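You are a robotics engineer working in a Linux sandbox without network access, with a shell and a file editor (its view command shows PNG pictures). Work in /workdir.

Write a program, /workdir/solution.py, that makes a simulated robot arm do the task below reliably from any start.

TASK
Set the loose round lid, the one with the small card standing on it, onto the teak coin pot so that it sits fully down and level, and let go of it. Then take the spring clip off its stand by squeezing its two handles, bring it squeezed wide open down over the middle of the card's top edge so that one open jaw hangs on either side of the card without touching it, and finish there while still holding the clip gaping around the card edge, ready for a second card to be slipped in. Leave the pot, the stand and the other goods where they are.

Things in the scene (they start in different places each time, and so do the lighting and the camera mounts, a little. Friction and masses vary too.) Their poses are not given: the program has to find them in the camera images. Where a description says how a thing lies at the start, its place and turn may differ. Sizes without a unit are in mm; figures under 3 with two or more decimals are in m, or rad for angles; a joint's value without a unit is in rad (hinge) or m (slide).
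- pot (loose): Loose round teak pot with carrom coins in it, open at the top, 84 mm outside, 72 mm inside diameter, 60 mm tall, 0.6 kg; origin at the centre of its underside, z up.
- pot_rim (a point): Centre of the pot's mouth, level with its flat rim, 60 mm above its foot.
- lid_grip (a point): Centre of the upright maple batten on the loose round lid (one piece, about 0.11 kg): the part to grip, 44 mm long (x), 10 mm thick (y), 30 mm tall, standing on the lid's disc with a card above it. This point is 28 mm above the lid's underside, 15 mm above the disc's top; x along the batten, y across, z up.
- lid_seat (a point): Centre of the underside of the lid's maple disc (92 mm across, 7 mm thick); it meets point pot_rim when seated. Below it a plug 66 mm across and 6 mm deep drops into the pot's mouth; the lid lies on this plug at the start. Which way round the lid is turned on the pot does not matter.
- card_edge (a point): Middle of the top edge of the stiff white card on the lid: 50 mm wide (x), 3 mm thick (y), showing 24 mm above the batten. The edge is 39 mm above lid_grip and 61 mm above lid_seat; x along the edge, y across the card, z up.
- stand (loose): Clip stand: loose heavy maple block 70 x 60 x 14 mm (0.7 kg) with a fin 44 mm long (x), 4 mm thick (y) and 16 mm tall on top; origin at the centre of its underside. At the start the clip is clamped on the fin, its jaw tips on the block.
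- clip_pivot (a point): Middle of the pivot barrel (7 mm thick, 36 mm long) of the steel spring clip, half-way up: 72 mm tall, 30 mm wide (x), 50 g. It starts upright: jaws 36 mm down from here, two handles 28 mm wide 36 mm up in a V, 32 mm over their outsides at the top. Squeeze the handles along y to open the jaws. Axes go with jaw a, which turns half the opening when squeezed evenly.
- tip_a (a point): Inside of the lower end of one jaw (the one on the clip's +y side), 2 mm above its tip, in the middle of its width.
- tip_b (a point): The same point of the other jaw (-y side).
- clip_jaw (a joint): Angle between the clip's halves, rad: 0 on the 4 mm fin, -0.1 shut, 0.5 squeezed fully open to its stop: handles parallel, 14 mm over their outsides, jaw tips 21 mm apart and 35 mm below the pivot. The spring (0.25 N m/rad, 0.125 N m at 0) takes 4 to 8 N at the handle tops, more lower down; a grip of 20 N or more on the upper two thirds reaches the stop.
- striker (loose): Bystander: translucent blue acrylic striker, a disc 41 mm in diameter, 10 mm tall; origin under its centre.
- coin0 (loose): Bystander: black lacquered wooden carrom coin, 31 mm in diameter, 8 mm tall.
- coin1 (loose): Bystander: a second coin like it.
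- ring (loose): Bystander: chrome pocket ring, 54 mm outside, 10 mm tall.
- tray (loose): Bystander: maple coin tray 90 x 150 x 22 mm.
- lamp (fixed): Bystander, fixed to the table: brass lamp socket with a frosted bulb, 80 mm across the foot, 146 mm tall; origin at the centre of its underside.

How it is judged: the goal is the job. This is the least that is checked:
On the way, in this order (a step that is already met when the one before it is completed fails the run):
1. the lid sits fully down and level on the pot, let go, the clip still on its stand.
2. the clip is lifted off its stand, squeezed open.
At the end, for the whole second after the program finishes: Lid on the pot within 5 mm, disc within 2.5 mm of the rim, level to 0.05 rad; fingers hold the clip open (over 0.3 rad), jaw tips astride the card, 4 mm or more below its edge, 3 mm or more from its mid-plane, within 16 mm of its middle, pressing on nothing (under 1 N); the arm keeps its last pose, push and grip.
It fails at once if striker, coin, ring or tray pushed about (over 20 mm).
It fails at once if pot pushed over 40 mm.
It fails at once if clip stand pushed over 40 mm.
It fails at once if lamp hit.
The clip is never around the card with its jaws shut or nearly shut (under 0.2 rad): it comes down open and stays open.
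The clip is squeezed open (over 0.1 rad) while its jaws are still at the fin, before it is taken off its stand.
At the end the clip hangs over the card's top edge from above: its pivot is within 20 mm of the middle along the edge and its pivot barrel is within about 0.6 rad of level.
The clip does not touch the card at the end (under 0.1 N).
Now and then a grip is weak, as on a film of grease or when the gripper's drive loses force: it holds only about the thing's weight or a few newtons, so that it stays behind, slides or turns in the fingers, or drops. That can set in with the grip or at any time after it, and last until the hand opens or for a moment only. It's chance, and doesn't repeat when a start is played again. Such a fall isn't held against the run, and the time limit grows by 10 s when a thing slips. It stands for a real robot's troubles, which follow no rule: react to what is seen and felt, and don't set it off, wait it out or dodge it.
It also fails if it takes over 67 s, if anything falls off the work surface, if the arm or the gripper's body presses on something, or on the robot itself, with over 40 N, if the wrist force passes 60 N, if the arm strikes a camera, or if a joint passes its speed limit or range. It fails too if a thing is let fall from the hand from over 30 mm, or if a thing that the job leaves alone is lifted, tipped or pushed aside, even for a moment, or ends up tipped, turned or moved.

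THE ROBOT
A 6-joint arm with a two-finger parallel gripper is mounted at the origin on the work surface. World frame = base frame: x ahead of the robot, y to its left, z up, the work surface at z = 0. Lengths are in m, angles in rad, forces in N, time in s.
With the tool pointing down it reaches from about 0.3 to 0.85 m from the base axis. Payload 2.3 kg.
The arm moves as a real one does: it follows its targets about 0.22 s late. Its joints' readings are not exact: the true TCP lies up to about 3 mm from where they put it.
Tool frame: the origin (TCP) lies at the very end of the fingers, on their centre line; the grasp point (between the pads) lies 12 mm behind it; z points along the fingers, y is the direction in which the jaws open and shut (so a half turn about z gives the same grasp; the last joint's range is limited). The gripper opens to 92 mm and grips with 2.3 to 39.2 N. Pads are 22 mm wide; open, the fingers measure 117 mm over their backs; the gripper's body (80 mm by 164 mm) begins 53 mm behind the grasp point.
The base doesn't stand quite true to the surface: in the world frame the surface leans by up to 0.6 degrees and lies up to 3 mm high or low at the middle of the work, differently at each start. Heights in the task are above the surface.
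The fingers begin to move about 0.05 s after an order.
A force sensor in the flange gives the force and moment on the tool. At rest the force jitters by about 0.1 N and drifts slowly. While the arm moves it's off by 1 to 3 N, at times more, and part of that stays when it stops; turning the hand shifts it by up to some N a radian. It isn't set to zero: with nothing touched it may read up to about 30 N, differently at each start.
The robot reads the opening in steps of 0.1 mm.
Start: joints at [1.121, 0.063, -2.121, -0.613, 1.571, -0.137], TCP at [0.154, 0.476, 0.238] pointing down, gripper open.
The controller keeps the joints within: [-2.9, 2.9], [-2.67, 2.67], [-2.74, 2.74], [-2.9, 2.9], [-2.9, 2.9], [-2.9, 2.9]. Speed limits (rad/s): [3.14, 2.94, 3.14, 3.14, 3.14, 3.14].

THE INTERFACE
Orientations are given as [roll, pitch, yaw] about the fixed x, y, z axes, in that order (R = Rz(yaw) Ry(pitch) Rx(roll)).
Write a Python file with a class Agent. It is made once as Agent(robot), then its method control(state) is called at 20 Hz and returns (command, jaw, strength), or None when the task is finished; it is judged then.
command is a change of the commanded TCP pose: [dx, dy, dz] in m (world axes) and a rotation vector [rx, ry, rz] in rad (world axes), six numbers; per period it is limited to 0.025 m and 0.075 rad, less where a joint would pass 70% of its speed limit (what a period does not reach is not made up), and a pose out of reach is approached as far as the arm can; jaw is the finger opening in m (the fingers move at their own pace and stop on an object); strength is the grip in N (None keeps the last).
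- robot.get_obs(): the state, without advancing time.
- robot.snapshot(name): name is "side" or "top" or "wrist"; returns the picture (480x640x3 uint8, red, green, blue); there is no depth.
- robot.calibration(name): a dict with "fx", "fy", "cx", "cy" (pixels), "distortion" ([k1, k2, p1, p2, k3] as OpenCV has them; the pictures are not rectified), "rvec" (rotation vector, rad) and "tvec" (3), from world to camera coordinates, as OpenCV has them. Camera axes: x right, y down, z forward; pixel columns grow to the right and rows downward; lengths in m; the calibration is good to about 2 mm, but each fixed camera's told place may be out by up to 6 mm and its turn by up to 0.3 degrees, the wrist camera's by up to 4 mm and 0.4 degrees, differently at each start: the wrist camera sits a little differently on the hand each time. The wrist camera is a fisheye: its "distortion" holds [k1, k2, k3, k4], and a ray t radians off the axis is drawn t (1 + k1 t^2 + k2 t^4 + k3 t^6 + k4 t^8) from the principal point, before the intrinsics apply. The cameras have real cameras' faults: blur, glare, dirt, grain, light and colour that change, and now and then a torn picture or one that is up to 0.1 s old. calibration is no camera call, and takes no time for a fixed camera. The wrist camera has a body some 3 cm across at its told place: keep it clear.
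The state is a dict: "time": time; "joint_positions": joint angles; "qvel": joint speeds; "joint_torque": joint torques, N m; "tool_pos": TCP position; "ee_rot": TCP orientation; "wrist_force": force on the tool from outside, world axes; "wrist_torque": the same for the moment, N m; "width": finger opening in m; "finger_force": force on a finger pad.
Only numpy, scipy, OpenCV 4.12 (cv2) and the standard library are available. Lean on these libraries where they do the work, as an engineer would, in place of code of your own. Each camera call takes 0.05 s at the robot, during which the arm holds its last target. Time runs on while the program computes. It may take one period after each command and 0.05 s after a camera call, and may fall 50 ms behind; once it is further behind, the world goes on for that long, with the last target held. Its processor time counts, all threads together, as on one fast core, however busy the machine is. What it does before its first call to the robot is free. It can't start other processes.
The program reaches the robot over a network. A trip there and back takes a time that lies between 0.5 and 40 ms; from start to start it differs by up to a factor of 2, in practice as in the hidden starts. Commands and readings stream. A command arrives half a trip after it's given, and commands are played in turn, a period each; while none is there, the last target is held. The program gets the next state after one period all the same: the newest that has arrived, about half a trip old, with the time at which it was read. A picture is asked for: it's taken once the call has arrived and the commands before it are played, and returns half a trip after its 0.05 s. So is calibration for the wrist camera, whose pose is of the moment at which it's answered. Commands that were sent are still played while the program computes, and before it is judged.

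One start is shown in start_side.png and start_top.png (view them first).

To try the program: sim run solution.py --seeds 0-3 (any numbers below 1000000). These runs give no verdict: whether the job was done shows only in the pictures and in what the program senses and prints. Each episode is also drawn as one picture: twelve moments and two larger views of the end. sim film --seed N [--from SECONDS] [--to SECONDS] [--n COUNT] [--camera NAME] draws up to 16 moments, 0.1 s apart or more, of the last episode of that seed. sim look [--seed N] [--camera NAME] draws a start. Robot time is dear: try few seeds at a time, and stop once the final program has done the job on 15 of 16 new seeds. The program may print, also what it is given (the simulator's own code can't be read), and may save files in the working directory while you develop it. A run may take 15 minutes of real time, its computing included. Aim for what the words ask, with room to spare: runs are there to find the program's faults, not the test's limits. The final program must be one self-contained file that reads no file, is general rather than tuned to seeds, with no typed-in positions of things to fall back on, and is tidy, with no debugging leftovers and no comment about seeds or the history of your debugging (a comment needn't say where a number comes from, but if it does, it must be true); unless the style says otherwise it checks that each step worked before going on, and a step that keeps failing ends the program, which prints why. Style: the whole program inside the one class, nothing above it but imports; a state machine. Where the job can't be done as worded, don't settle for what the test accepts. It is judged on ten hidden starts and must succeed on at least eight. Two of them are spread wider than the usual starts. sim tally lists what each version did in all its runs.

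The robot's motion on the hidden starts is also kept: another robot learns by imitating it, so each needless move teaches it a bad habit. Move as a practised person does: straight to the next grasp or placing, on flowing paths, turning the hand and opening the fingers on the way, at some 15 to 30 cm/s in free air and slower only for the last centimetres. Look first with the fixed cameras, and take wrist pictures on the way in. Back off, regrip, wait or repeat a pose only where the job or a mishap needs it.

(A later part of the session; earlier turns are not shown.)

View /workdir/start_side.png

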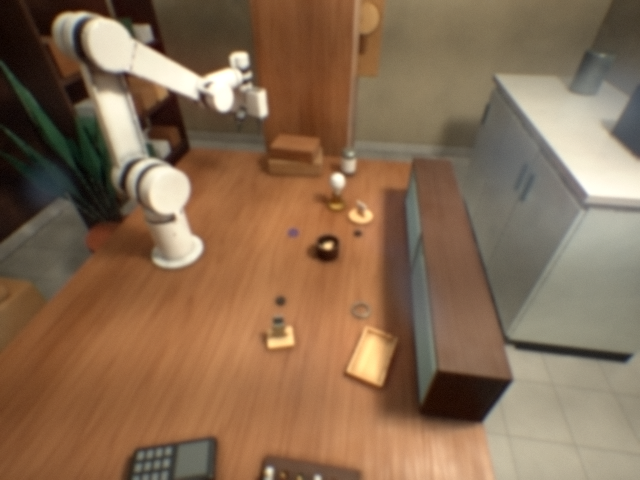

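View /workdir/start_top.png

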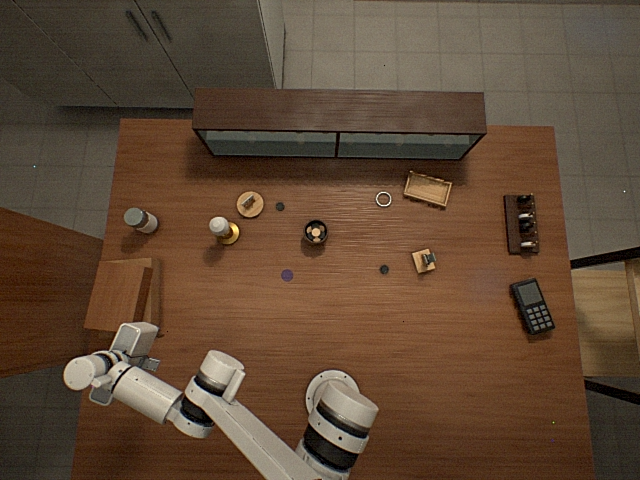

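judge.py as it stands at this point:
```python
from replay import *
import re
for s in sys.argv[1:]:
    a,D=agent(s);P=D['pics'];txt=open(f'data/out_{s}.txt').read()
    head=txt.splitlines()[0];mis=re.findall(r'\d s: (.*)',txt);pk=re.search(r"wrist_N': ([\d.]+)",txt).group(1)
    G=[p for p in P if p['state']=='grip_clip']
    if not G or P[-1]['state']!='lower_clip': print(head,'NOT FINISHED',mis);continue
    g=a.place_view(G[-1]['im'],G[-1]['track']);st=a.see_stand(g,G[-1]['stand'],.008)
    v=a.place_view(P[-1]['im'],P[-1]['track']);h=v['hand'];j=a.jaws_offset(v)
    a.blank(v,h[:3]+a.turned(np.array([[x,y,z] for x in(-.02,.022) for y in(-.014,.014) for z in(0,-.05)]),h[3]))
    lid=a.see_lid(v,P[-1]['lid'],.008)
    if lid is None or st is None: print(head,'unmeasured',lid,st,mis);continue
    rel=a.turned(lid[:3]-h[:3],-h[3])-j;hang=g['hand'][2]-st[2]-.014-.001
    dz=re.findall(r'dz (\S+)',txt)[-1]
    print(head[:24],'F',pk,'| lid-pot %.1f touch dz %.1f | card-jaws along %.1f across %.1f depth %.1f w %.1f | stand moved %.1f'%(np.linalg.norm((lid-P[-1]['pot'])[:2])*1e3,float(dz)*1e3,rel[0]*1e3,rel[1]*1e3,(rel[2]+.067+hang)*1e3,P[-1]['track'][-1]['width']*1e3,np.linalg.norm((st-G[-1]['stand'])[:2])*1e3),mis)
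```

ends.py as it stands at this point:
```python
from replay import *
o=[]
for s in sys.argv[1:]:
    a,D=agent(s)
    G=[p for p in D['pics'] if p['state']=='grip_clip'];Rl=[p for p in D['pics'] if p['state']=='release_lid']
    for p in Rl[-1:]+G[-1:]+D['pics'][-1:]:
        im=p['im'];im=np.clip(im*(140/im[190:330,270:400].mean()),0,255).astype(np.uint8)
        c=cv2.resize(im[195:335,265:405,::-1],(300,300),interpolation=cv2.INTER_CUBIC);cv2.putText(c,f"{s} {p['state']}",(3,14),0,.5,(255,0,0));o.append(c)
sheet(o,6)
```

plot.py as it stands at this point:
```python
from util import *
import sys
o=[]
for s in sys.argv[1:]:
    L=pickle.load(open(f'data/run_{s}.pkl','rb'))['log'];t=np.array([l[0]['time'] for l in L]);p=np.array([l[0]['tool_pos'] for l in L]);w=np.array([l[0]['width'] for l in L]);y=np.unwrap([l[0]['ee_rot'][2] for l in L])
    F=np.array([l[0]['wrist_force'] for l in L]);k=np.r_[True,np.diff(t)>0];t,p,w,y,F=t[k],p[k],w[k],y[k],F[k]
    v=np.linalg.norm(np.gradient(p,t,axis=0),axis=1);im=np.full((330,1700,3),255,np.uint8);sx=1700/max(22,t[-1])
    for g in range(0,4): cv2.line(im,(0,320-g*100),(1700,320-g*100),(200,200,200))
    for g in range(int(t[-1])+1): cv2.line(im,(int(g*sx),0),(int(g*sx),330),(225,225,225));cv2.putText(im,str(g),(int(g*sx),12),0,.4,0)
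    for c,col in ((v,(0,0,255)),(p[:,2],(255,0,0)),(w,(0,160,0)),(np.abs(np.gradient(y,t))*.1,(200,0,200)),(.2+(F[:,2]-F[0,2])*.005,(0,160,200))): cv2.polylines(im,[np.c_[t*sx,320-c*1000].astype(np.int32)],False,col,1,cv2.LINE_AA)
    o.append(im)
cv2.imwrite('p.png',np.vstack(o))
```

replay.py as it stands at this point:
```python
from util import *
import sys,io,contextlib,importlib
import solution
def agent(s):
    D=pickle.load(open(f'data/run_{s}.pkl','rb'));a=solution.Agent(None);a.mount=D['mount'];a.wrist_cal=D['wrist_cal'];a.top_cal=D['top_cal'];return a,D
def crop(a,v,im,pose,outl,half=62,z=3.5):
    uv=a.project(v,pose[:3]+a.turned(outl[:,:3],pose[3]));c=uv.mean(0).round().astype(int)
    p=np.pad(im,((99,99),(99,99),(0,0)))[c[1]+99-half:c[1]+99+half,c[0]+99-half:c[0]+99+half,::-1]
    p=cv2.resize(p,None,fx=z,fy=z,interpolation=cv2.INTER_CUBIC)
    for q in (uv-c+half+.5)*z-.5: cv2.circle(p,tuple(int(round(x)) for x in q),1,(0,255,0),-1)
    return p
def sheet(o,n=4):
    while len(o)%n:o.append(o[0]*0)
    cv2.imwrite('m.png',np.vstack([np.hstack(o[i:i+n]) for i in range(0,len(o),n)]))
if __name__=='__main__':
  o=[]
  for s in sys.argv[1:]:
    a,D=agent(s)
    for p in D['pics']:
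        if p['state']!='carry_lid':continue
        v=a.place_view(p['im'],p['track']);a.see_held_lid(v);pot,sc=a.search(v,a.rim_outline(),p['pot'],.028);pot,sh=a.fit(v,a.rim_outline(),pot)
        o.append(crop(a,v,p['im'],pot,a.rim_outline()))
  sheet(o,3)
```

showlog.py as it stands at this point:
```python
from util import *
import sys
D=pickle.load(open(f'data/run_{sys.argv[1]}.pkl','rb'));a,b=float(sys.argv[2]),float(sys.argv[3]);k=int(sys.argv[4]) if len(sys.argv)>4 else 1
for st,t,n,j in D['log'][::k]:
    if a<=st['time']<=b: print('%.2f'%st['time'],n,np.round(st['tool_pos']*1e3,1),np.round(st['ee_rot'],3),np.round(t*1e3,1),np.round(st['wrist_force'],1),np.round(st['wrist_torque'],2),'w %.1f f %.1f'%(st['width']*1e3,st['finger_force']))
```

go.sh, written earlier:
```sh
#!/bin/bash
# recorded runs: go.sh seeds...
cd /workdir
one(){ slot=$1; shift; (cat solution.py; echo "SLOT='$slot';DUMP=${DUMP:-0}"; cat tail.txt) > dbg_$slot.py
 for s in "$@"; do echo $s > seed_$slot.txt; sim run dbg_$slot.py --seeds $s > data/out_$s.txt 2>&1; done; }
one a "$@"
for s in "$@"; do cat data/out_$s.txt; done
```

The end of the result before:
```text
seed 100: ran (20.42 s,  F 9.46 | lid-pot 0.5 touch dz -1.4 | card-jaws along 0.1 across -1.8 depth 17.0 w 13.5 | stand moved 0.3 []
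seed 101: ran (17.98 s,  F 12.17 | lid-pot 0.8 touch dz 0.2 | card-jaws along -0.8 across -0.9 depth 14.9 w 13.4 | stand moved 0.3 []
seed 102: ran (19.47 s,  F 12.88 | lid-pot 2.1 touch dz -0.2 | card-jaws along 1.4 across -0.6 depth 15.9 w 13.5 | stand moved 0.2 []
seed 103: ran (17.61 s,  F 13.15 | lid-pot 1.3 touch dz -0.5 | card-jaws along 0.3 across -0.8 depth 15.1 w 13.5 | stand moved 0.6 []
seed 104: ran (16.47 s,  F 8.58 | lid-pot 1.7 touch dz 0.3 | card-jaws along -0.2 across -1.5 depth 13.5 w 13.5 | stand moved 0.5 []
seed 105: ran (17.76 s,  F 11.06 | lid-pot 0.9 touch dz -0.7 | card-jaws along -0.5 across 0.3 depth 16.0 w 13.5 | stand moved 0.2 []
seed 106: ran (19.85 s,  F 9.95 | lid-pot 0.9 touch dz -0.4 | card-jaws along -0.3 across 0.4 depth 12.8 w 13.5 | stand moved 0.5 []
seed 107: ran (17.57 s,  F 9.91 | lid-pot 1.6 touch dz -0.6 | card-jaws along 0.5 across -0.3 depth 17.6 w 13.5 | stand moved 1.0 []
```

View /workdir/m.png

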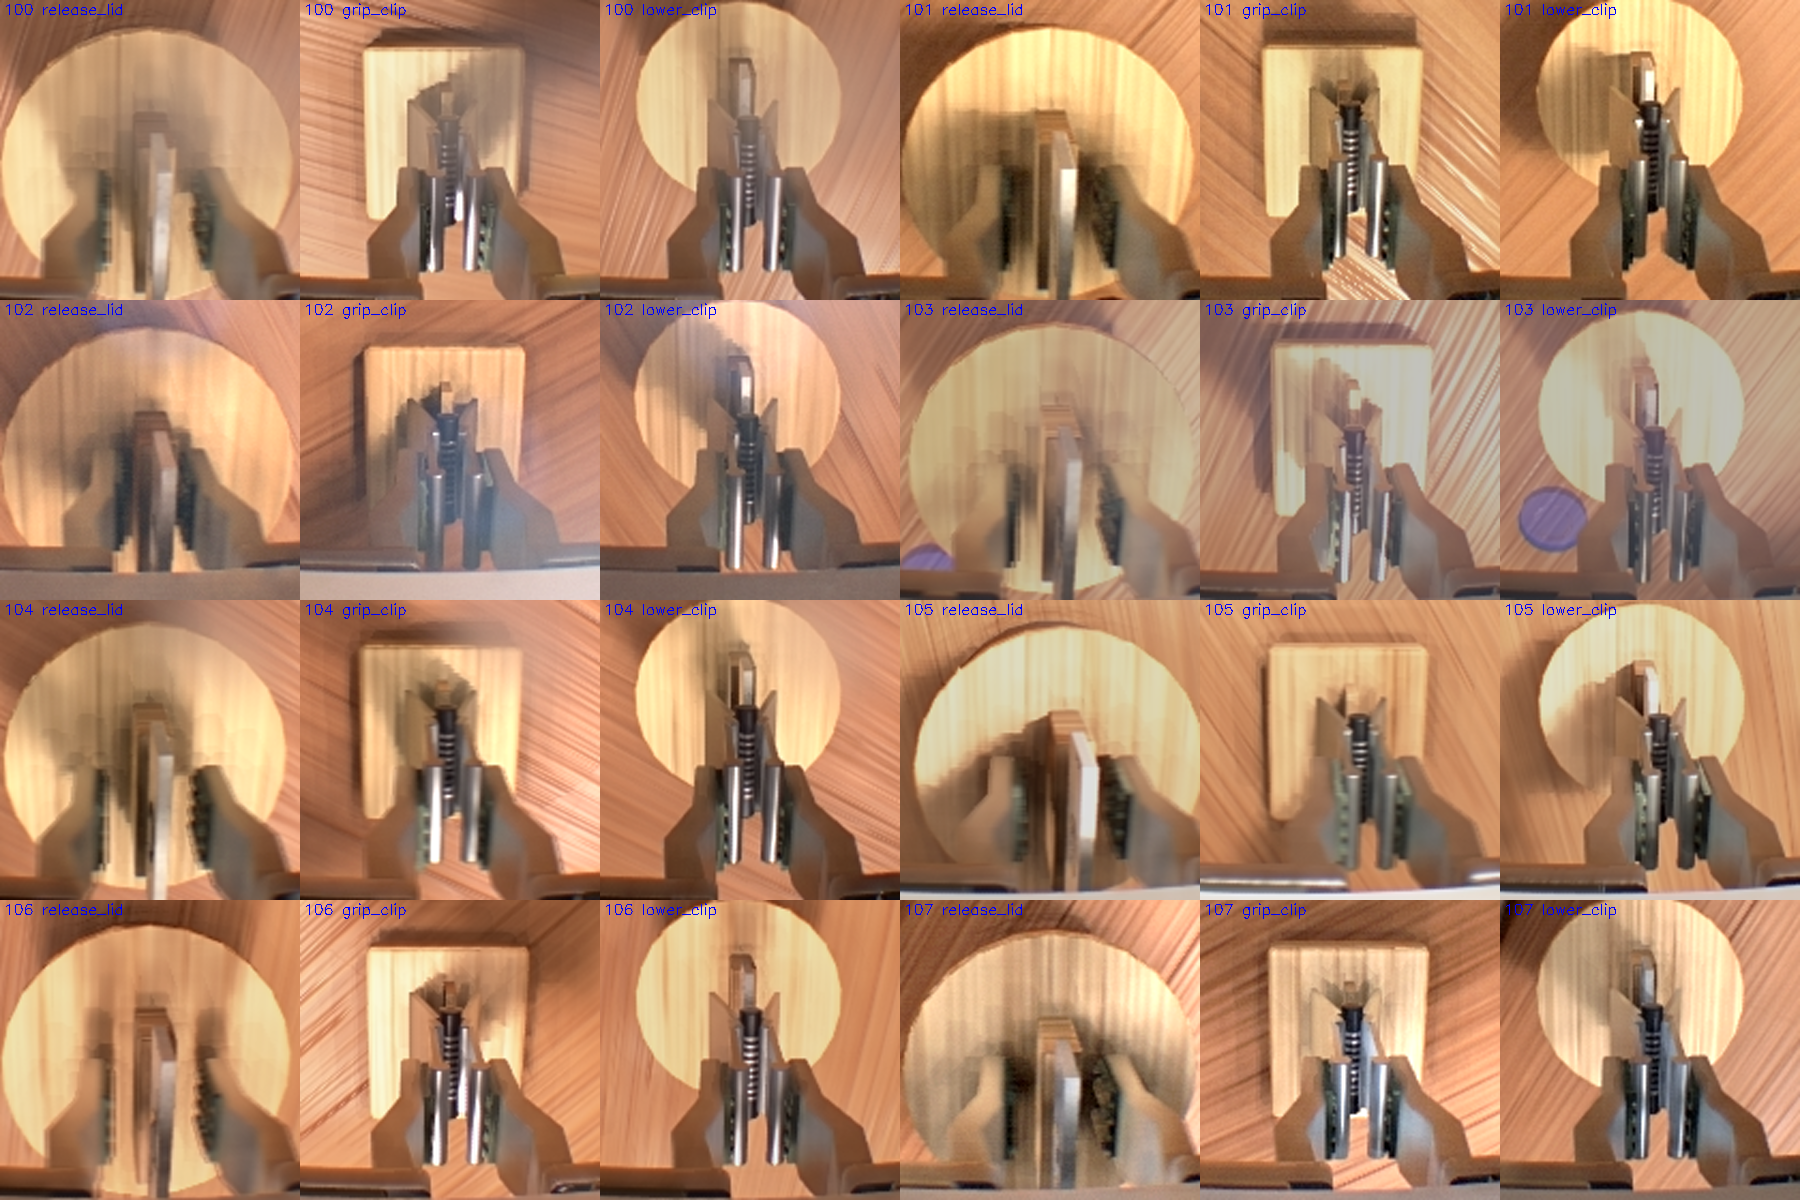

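```bash
cd /workdir; ./go.sh $(seq 108 115) >/dev/null; python3 judge.py $(seq 108 115); python3 ends.py $(seq 108 115); python3 plot.py 108 109 110 111
```

View /workdir/m.png

View /workdir/p.png

```text
seed 108: ran (18.72 s,  F 10.28 | lid-pot 0.4 touch dz -0.4 | card-jaws along -0.3 across -0.6 depth 14.3 w 13.5 | stand moved 0.3 []
seed 109: ran (23.27 s,  F 9.03 | lid-pot 0.1 touch dz -1.0 | card-jaws along -0.4 across -1.0 depth 14.8 w 13.4 | stand moved 0.1 ['the plug has met the rim']
seed 110: ran (20.67 s,  F 10.2 | lid-pot 0.5 touch dz -4.0 | card-jaws along 0.6 across -0.5 depth 13.1 w 13.5 | stand moved 0.3 []
seed 111: ran (18.25 s,  F 8.42 | lid-pot 0.4 touch dz -1.3 | card-jaws along 0.2 across -0.4 depth 15.9 w 13.5 | stand moved 0.7 []
seed 112: ran (18.16 s,  F 9.99 | lid-pot 1.2 touch dz -1.0 | card-jaws along -0.8 across -1.1 depth 16.4 w 13.4 | stand moved 1.1 []
seed 113: ran (19.16 s,  F 11.94 | lid-pot 1.8 touch dz -0.7 | card-jaws along -0.2 across 0.6 depth 12.0 w 13.5 | stand moved 4.3 []
seed 114: ran (21.26 s,  F 9.75 | lid-pot 2.7 touch dz -0.6 | card-jaws along -1.2 across 1.2 depth 11.9 w 13.5 | stand moved 0.4 []
seed 115: ran (18.38 s,  F 9.26 | lid-pot 1.2 touch dz -0.5 | card-jaws along -0.0 across 0.1 depth 13.6 w 13.5 | stand moved 0.5 []
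```

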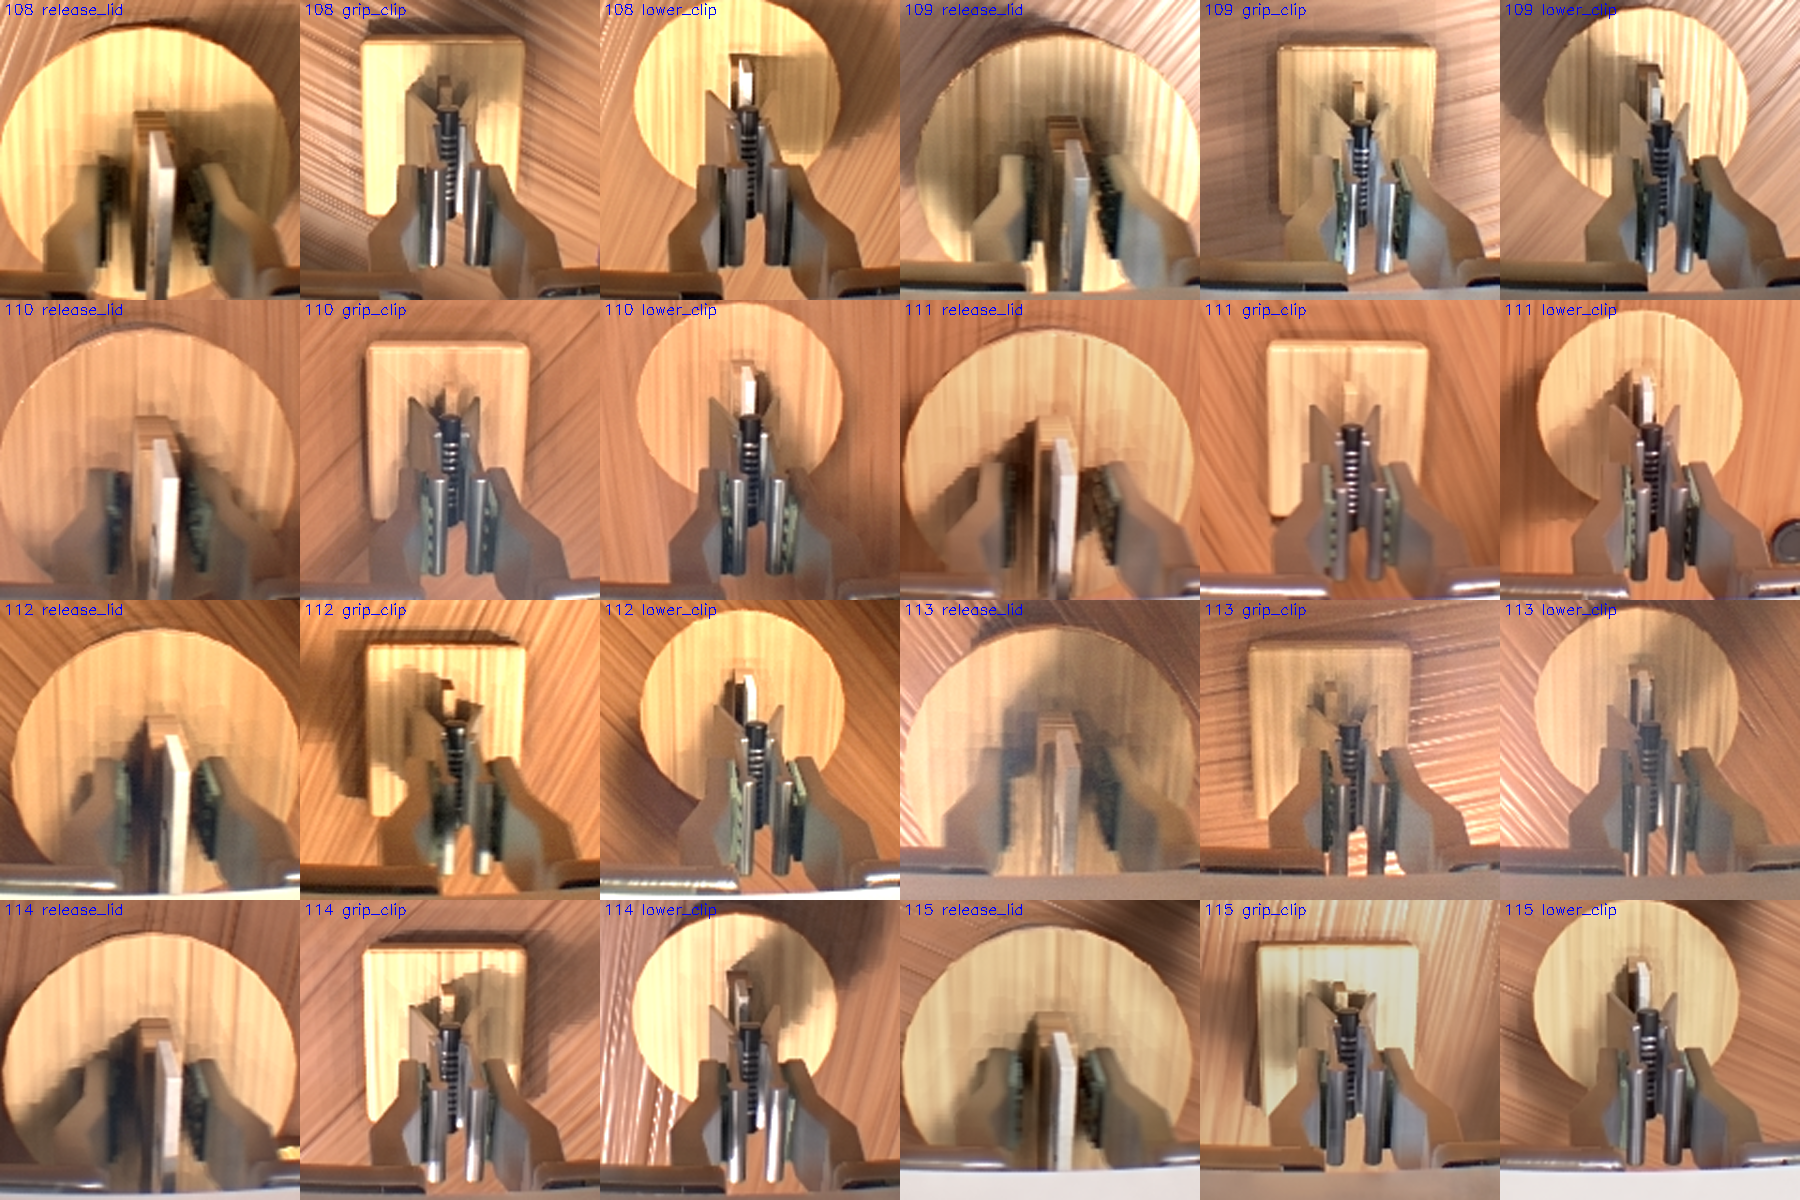

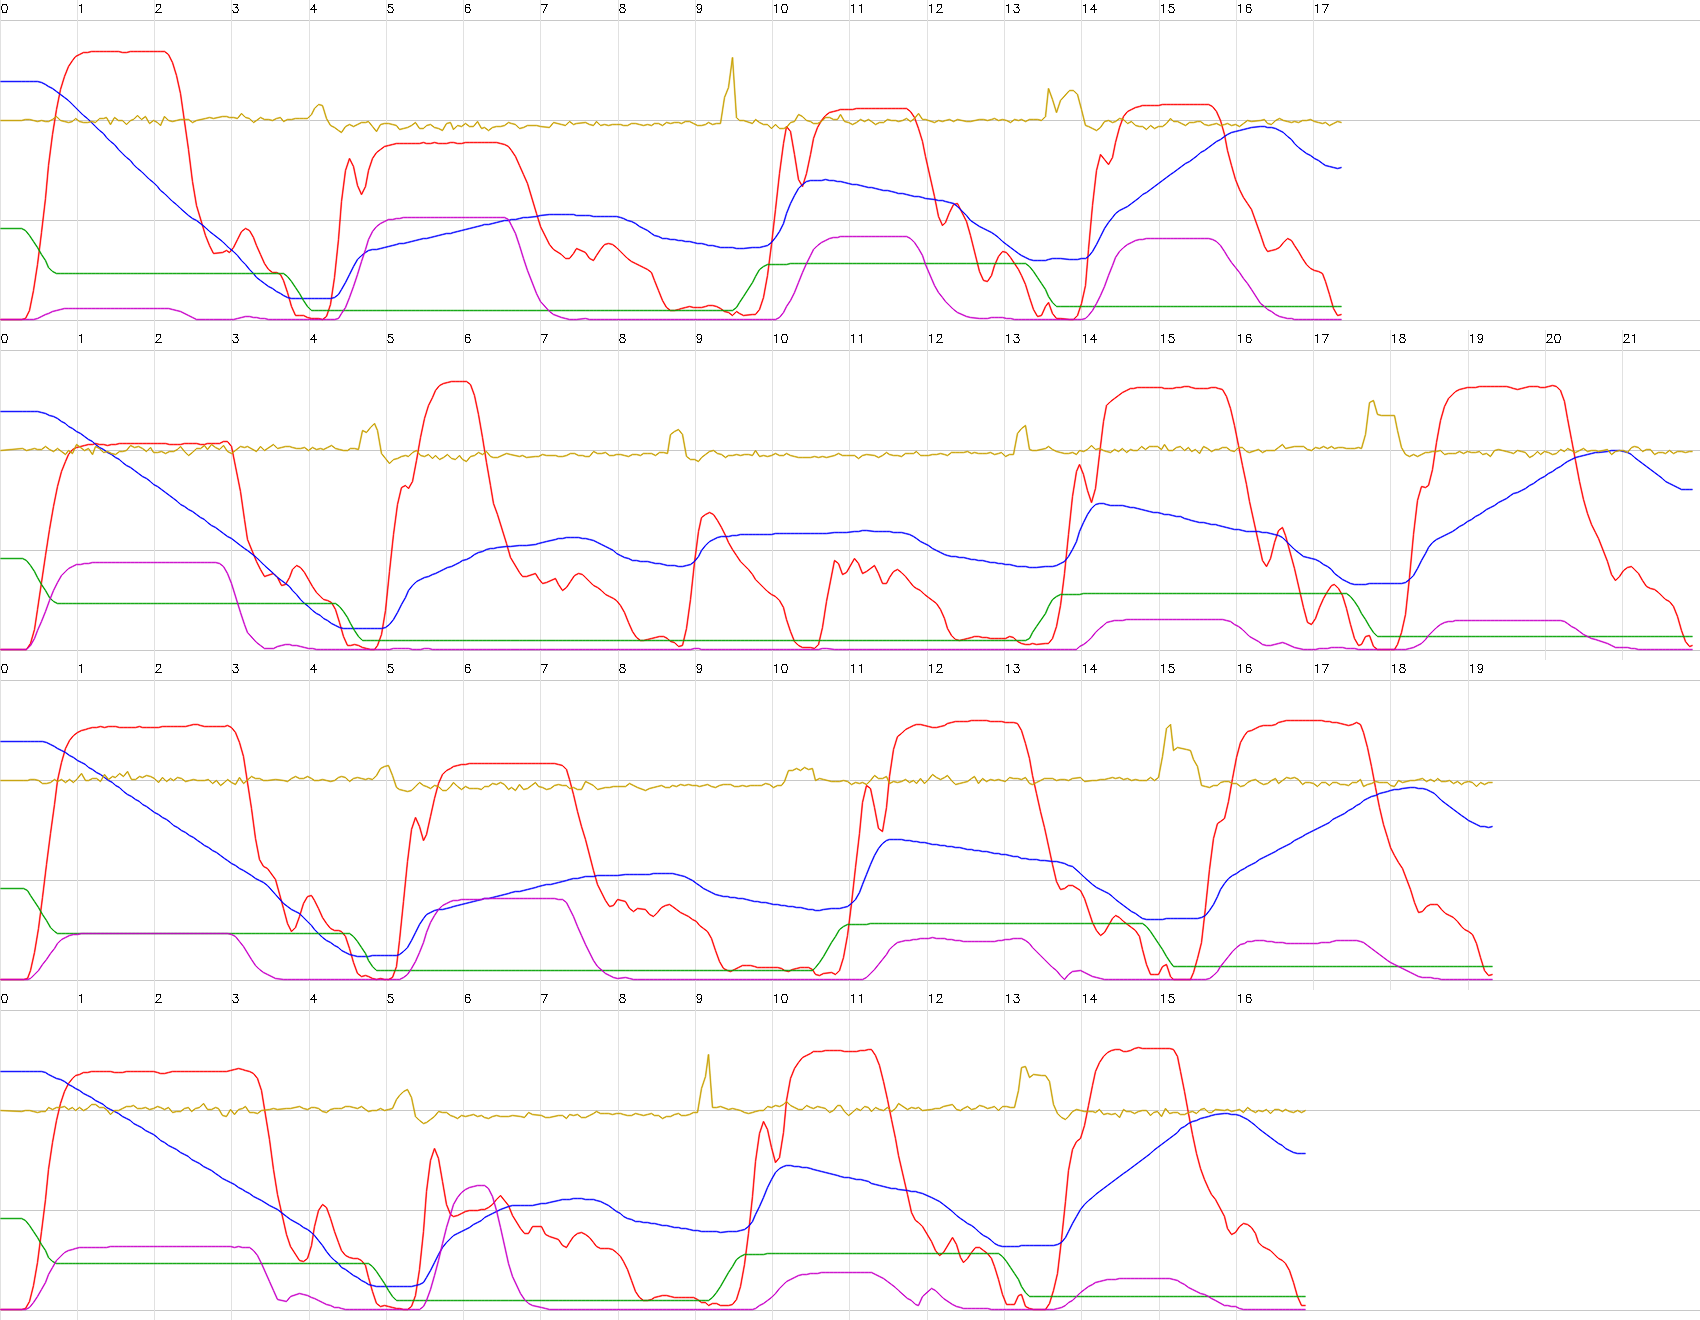

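```bash
cd /workdir; grep -h "fuse\|press\|seated\|s: " data/out_109.txt; echo; grep -h "fuse\|press\|seated" data/out_113.txt; python3 - <<'E'
from replay import *
a,D=agent(113)
for p in D['pics']:
    if p['state'] in('reach_clip','grip_clip'):
        v=a.place_view(p['im'],p['track']);print(p['state'],a.see_stand(v,p['stand'],.02),v['earlier']-v['hand'])
L=[l for l in D['log'] if l[2]=='grip_clip'];F=np.array([l[0]['wrist_force'] for l in L]);print('lateral force',np.linalg.norm((F-F[0])[:,:2],axis=1).max())
E
python3 showlog.py 110 10.05 10.6 | cut -c1-200; sim run solution.py --seeds 116-117; sim tally solution.py; python3 -m pyflakes solution.py 2>/dev/null; wc -l solution.py; head -20 solution.py
```

```text
          fuse [ 0.5087  0.0947 -0.0007  2.2633] [array([-0.0004, -0.0001,  0.0021]), array([ 0.0012, -0.0013, -0.0005]), array([-0.0008,  0.0014, -0.0017])]
          fuse [ 0.5455 -0.2819  0.0054 -0.    ] [array([ 0.0001, -0.0008,  0.0005]), array([-0.    ,  0.0003,  0.0002]), array([ 0.0005, -0.0051,  0.0003]), array([-0.0001,  0.0005, -0.0006])]
          press True dz 0.0032 in_hand [-0.0028  0.     -0.0215]
    8.7 s: the plug has met the rim
          fuse [ 0.5456 -0.2814  0.0051  0.    ] [array([-0.    ,  0.0001,  0.0001]), array([0.    , 0.    , 0.0002]), array([ 0.0001, -0.    ,  0.0002]), array([-0.    , -0.    , -0.0005])]
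          press True dz -0.0010 in_hand [-0.0024  0.     -0.0253]
          seated? [ 0.0008  0.0002 -0.001 ]
          fuse [0.5554 0.288  0.0011 2.8811] [array([0.0001, 0.0037, 0.0014]), array([-0.0002, -0.0003, -0.0009]), array([-0.    , -0.0002, -0.0007])]

          fuse [ 0.5257 -0.3213 -0.0002  0.7585] [array([0.0001, 0.0003, 0.0011]), array([ 0.    , -0.0004, -0.0008]), array([ 0.0014, -0.0036, -0.0071])]
          fuse [ 0.4944  0.318   0.0013 -0.0005] [array([-0.0009,  0.0108, -0.0012]), array([-0.    ,  0.0005,  0.0001]), array([ 0.0001, -0.0003, -0.    ]), array([ 0.0001, -0.0004, -0.    ])]
          press True dz -0.0007 in_hand [-0.0009  0.     -0.0237]
          seated? [0.0018 0.0007 0.0001]
          fuse [ 0.4794  0.0327 -0.0032  2.9683] [array([-0.0001, -0.0012,  0.0016]), array([-0.0006, -0.0007, -0.0022]), array([0.0007, 0.0019, 0.0006])]
reach_clip [ 0.4792  0.0314 -0.0017  2.9602] [0.0008 0.0168 0.0025 0.0643]
reach_clip [ 0.4788  0.032  -0.0053  2.9692] [0.002  0.0103 0.0075 0.0222]
reach_clip [ 0.4812  0.0344 -0.0019  2.9809] [0.0017 0.0062 0.0083 0.0132]
grip_clip [0.4802 0.0369 0.0007 2.9824] [0.0001 0.0003 0.0001 0.    ]
lateral force 3.188279883721823
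10.06 seat_lid [ 334.4 -341.4   75.2] [-3.141  0.    -1.644] [  334.3  -341.5    71.8 -1644.3] [-17.6   4.3  -3.2] [-0.13 -0.63 -0.29] w 9.9 f 18.0
10.11 seat_lid [ 334.4 -341.4   74.6] [-3.141  0.    -1.644] [  334.3  -341.5    71.2 -1644.3] [-17.4   4.3  -3.2] [-0.13 -0.64 -0.28] w 9.9 f 18.0
10.16 seat_lid [ 334.4 -341.4   74. ] [-3.141  0.    -1.644] [  334.3  -341.5    70.6 -1644.3] [-18.3   4.   -2.3] [-0.09 -0.59 -0.3 ] w 9.9 f 18.0
10.21 seat_lid [ 334.5 -341.6   73.7] [-3.141 -0.001 -1.644] [  334.3  -341.5    70.  -1644.3] [-18.6   4.3  -0.3] [-0.08 -0.55 -0.28] w 9.9 f 18.0
10.26 seat_lid [ 334.6 -341.7   73.2] [-3.14  -0.001 -1.644] [  334.3  -341.5    69.4 -1644.3] [-18.6   4.2  -0.2] [-0.12 -0.54 -0.27] w 9.9 f 18.0
10.31 seat_lid [ 334.6 -341.8   72.7] [-3.141 -0.001 -1.644] [  334.3  -341.5    68.8 -1644.3] [-18.5   4.1   0.1] [-0.12 -0.52 -0.28] w 9.9 f 18.0
10.36 seat_lid [ 334.6 -341.8   72. ] [-3.141 -0.001 -1.644] [  334.3  -341.5    68.2 -1644.3] [-18.1   4.   -0.2] [-0.13 -0.53 -0.27] w 9.9 f 18.0
10.41 seat_lid [ 334.6 -341.8   71.4] [-3.141 -0.001 -1.644] [  334.3  -341.5    71.4 -1644.3] [-17.7   3.9   0.3] [-0.14 -0.69 -0.28] w 9.9 f 18.0
10.46 seat_lid [ 334.6 -341.7   70.8] [-3.141 -0.001 -1.644] [  334.3  -341.5    71.4 -1644.3] [-17.    3.8  -0. ] [-0.15 -0.82 -0.28] w 9.9 f 18.0
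10.51 release_lid [ 334.6 -341.7   70.1] [-3.141 -0.001 -1.644] [  334.3  -341.5    71.4 -1644.3] [-16.6   3.6   0.1] [-0.18 -0.82 -0.28] w 9.9 f 18.0
10.56 release_lid [ 334.4 -341.5   69.7] [-3.141  0.    -1.644] [  334.3  -341.5    71.4 -1644.3] [-17.8   4.1  -2.2] [-0.13 -0.63 -0.27] w 12.1 f 0.0
seed 116: ran (21.05 s, 0.12 s of it while the program computed)
  peaks (forces smoothed over 0.04 s; joint_speed as a share of its limit): {'wrist_N': 7.92, 'joint_speed': 0.26}
  printed:
    8.9 s: the plug has met the rim
seed 117: ran (15.37 s, 0.11 s of it while the program computed)
  peaks (forces smoothed over 0.04 s; joint_speed as a share of its limit): {'wrist_N': 11.61, 'joint_speed': 0.18}
seed 116 drawn, picture: /workdir/pics/film_110_116.png
seed 117 drawn, picture: /workdir/pics/film_110_117.png
2 run
versions 1-5: 77 runs
version 6, dbg_a.py: 1 runs, on seeds 4; peak wrist force 9 N, highest fall 0 mm, largest shift of a thing to be left alone 0 mm
version 7, dbg_a.py: 1 runs, on seeds 11; peak wrist force 18 N, highest fall 0 mm, largest shift of a thing to be left alone 0 mm
version 8, dbg_a.py: 1 runs, on seeds 12; peak wrist force 9 N, highest fall 0 mm, largest shift of a thing to be left alone 0 mm
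version 9, dbg_a.py: 1 runs, on seeds 13; peak wrist force 10 N, highest fall 0 mm, largest shift of a thing to be left alone 0 mm
version 10, dbg_a.py: 1 runs, on seeds 14; peak wrist force 16 N, highest fall 0 mm, largest shift of a thing to be left alone 0 mm
version 11, dbg_a.py: 1 runs, on seeds 15; peak wrist force 8 N, highest fall 15 mm, largest shift of a thing to be left alone 24 mm
version 12, dbg_a.py: 1 runs, on seeds 16; peak wrist force 16 N, highest fall 0 mm, largest shift of a thing to be left alone 0 mm
version 13, dbg_a.py: 1 runs, on seeds 16; peak wrist force 16 N, highest fall 0 mm, largest shift of a thing to be left alone 0 mm
version 14, dbg_a.py: 6 runs, on seeds 1,15,23,32,42,55; peak wrist force 14 N, highest fall 0 mm, largest shift of a thing to be left alone 0 mm
version 15, dbg_a.py: 1 runs, on seeds 17; peak wrist force 11 N, highest fall 18 mm, largest shift of a thing to be left alone 0 mm
version 16, dbg_a.py: 16 runs, on seeds 100-115; peak wrist force 13 N, highest fall 0 mm, largest shift of a thing to be left alone 0 mm
version 17, solution.py as it stands: 2 runs, on seeds 116-117; peak wrist force 12 N, highest fall 0 mm, largest shift of a thing to be left alone 0 mm
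942 solution.py
from itertools import combinations, product

import cv2
import numpy as np
from scipy.ndimage import gaussian_filter1d
from scipy.optimize import least_squares
from scipy.spatial import ConvexHull
from scipy.spatial.transform import Rotation


class Agent:
    """Seats the lid on the pot, then holds the squeezed clip astride the lid's card.

    A state machine: each state is a generator that yields one command per period
    and returns the next state. A pose, of the hand (always pointing down) or of a
    thing, is [x, y, z, yaw]; a thing's z is that of the surface it stands on.
    """

    DT = 0.05
    MAX_TRIES = 4
```

```bash
cd /workdir; python3 - <<'E'
from replay import *
for s in [109]+list(range(100,109))+list(range(110,116)):
    a,D=agent(s);a.hang=.021;o=[]
    for p in D['pics']:
        if p['state']=='carry_lid':
            x,sh=a.see_held_lid(a.place_view(p['im'],p['track']));o.append('None' if x is None else '%.1f/%.2f'%(x[2]*1e3,sh))
    print(s,*o)
E
python3 -c "
import cv2,numpy as np
a,b=[cv2.imread(f'pics/film_110_{s}.png') for s in (116,117)]
cv2.imwrite('m.png',np.vstack([a[675:],b[675:]]))"; python3 showlog.py 109 8.5 9.0 | cut -c1-200
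```

View /workdir/m.png

```text
109 -21.6/0.87 -21.6/0.87 -21.5/0.80 -21.4/0.75 -25.3/0.85 -25.3/0.85 -25.4/0.77 -25.1/0.74
100 -22.2/1.00 -22.0/1.00 -22.1/0.98 -22.3/0.93
101 -22.7/0.87 -22.8/0.85 -22.7/0.87 -22.7/0.87
102 -22.9/0.91 -23.0/0.94 -22.8/0.85 -22.5/0.85
103 -26.3/1.00 -26.3/0.98 -26.2/0.94 -26.2/0.89
104 -24.5/0.96 -24.5/0.96 -29.0/0.96 -28.9/0.98
105 -23.1/0.98 -22.8/1.00 -23.0/0.98 -23.0/0.96
106 -24.8/0.91 -24.8/0.89 -24.7/0.91 -24.8/0.89
107 -20.3/0.85 -20.2/0.85 -19.9/0.62 -20.1/0.59
108 -22.2/0.96 -22.1/0.91 -21.8/0.89 -22.0/0.91
110 -22.3/0.91 -22.5/1.00 -22.3/0.91 -22.5/0.89
111 -23.4/0.91 -23.4/0.91 -23.4/0.93 -23.3/0.96
112 -23.4/0.94 -23.2/0.96 -23.4/0.96 -23.3/0.98
113 -24.0/0.74 -24.3/0.70 -23.8/0.72 -23.9/0.79
114 -21.1/0.89 -21.4/0.83 -21.0/0.75 -20.7/0.72
115 -23.7/0.87 -23.6/0.96 -23.5/0.89 -23.4/0.87
8.53 seat_lid [ 547.6 -283.9   86.2] [-3.141 -0.001 -0.878] [ 547.3 -284.    82.1 -878.3] [ -2.8   6.  -13.1] [-0.01  0.52  0.22] w 9.9 f 18.0
8.58 seat_lid [ 547.7 -283.9   85.5] [-3.141 -0.001 -0.878] [ 547.3 -284.    81.5 -878.3] [ -2.8   6.1 -13.1] [0.03 0.57 0.21] w 9.9 f 18.0
8.63 seat_lid [ 547.7 -283.9   84.8] [-3.141 -0.    -0.878] [ 547.3 -284.    80.9 -878.3] [ -3.3   6.3 -13.2] [0.11 0.63 0.23] w 9.9 f 18.0
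8.68 seat_lid [ 547.8 -284.    84.4] [-3.141 -0.001 -0.878] [ 547.3 -284.    84.4 -878.3] [-5.   7.1 -9.4] [0.37 1.02 0.24] w 9.9 f 18.0
8.73 seat_lid [ 548.  -284.2   84.1] [-3.141 -0.002 -0.878] [ 546.8 -283.4   88.5 -878.3] [-4.7  6.3 -8.9] [0.26 1.04 0.26] w 9.9 f 18.0
8.78 back_off_pot [ 548.1 -284.3   83.8] [-3.141 -0.002 -0.878] [ 545.8 -282.2   94.3 -878.3] [-3.5  5.6 -8.4] [0.03 0.81 0.26] w 9.9 f 18.0
8.83 back_off_pot [ 548.1 -284.3   83.8] [-3.141 -0.002 -0.878] [ 543.6 -279.5  101.1 -878.3] [-3.   5.9 -9.5] [0.11 0.7  0.24] w 9.9 f 18.0
8.88 back_off_pot [ 547.8 -284.2   84.2] [-3.141 -0.001 -0.878] [ 540.2 -275.5  105.9 -878.3] [ -2.4   4.9 -13.9] [-0.12  0.46  0.22] w 9.9 f 18.0
8.93 back_off_pot [ 546.9 -283.5   85.3] [ 3.141  0.002 -0.878] [ 535.8 -270.1  108.8 -878.3] [ -1.9   5.3 -14.5] [-0.13  0.45  0.22] w 9.9 f 18.0
8.98 back_off_pot [ 545.7 -282.7   88.5] [ 3.141  0.003 -0.879] [ 530.6 -263.9  110.5 -878.3] [ -2.2   6.  -14.4] [-0.13  0.44  0.21] w 9.9 f 18.0
```

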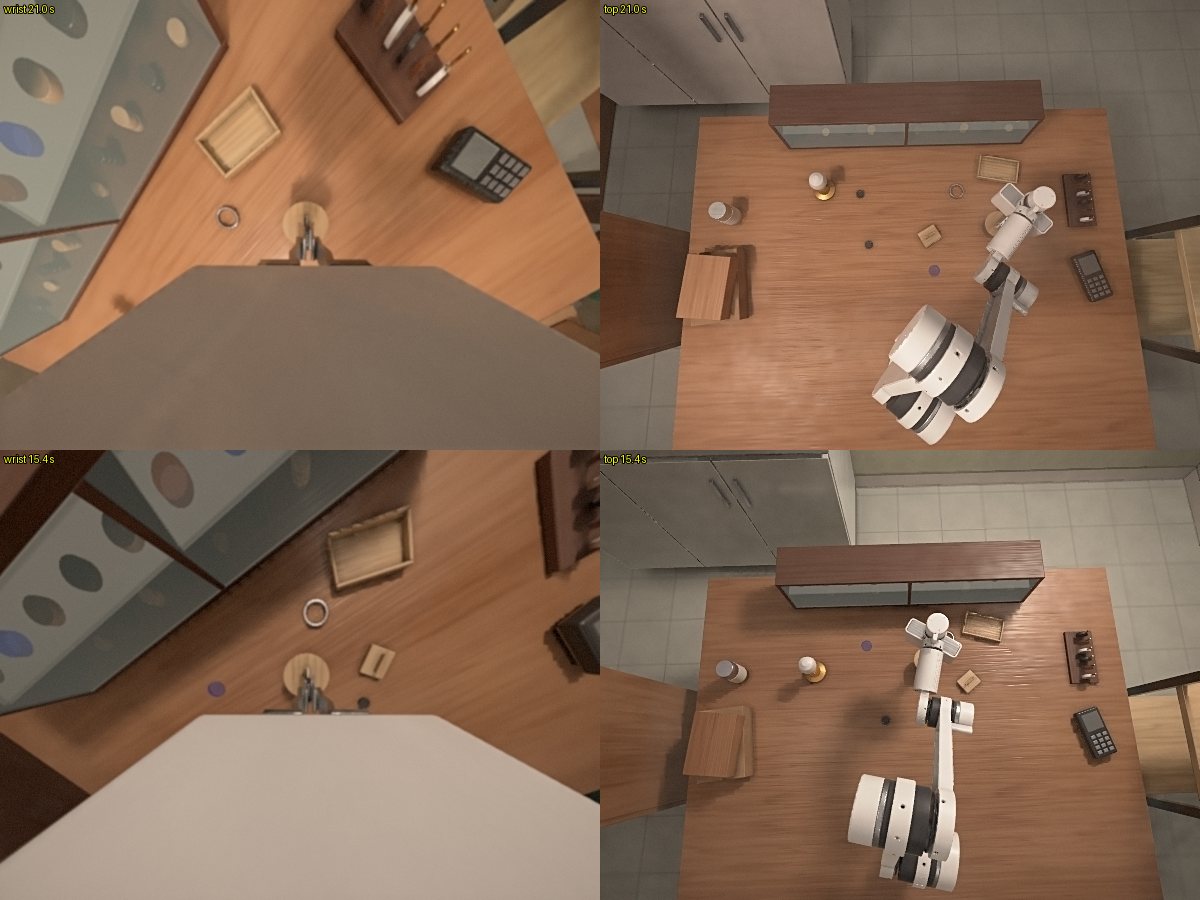

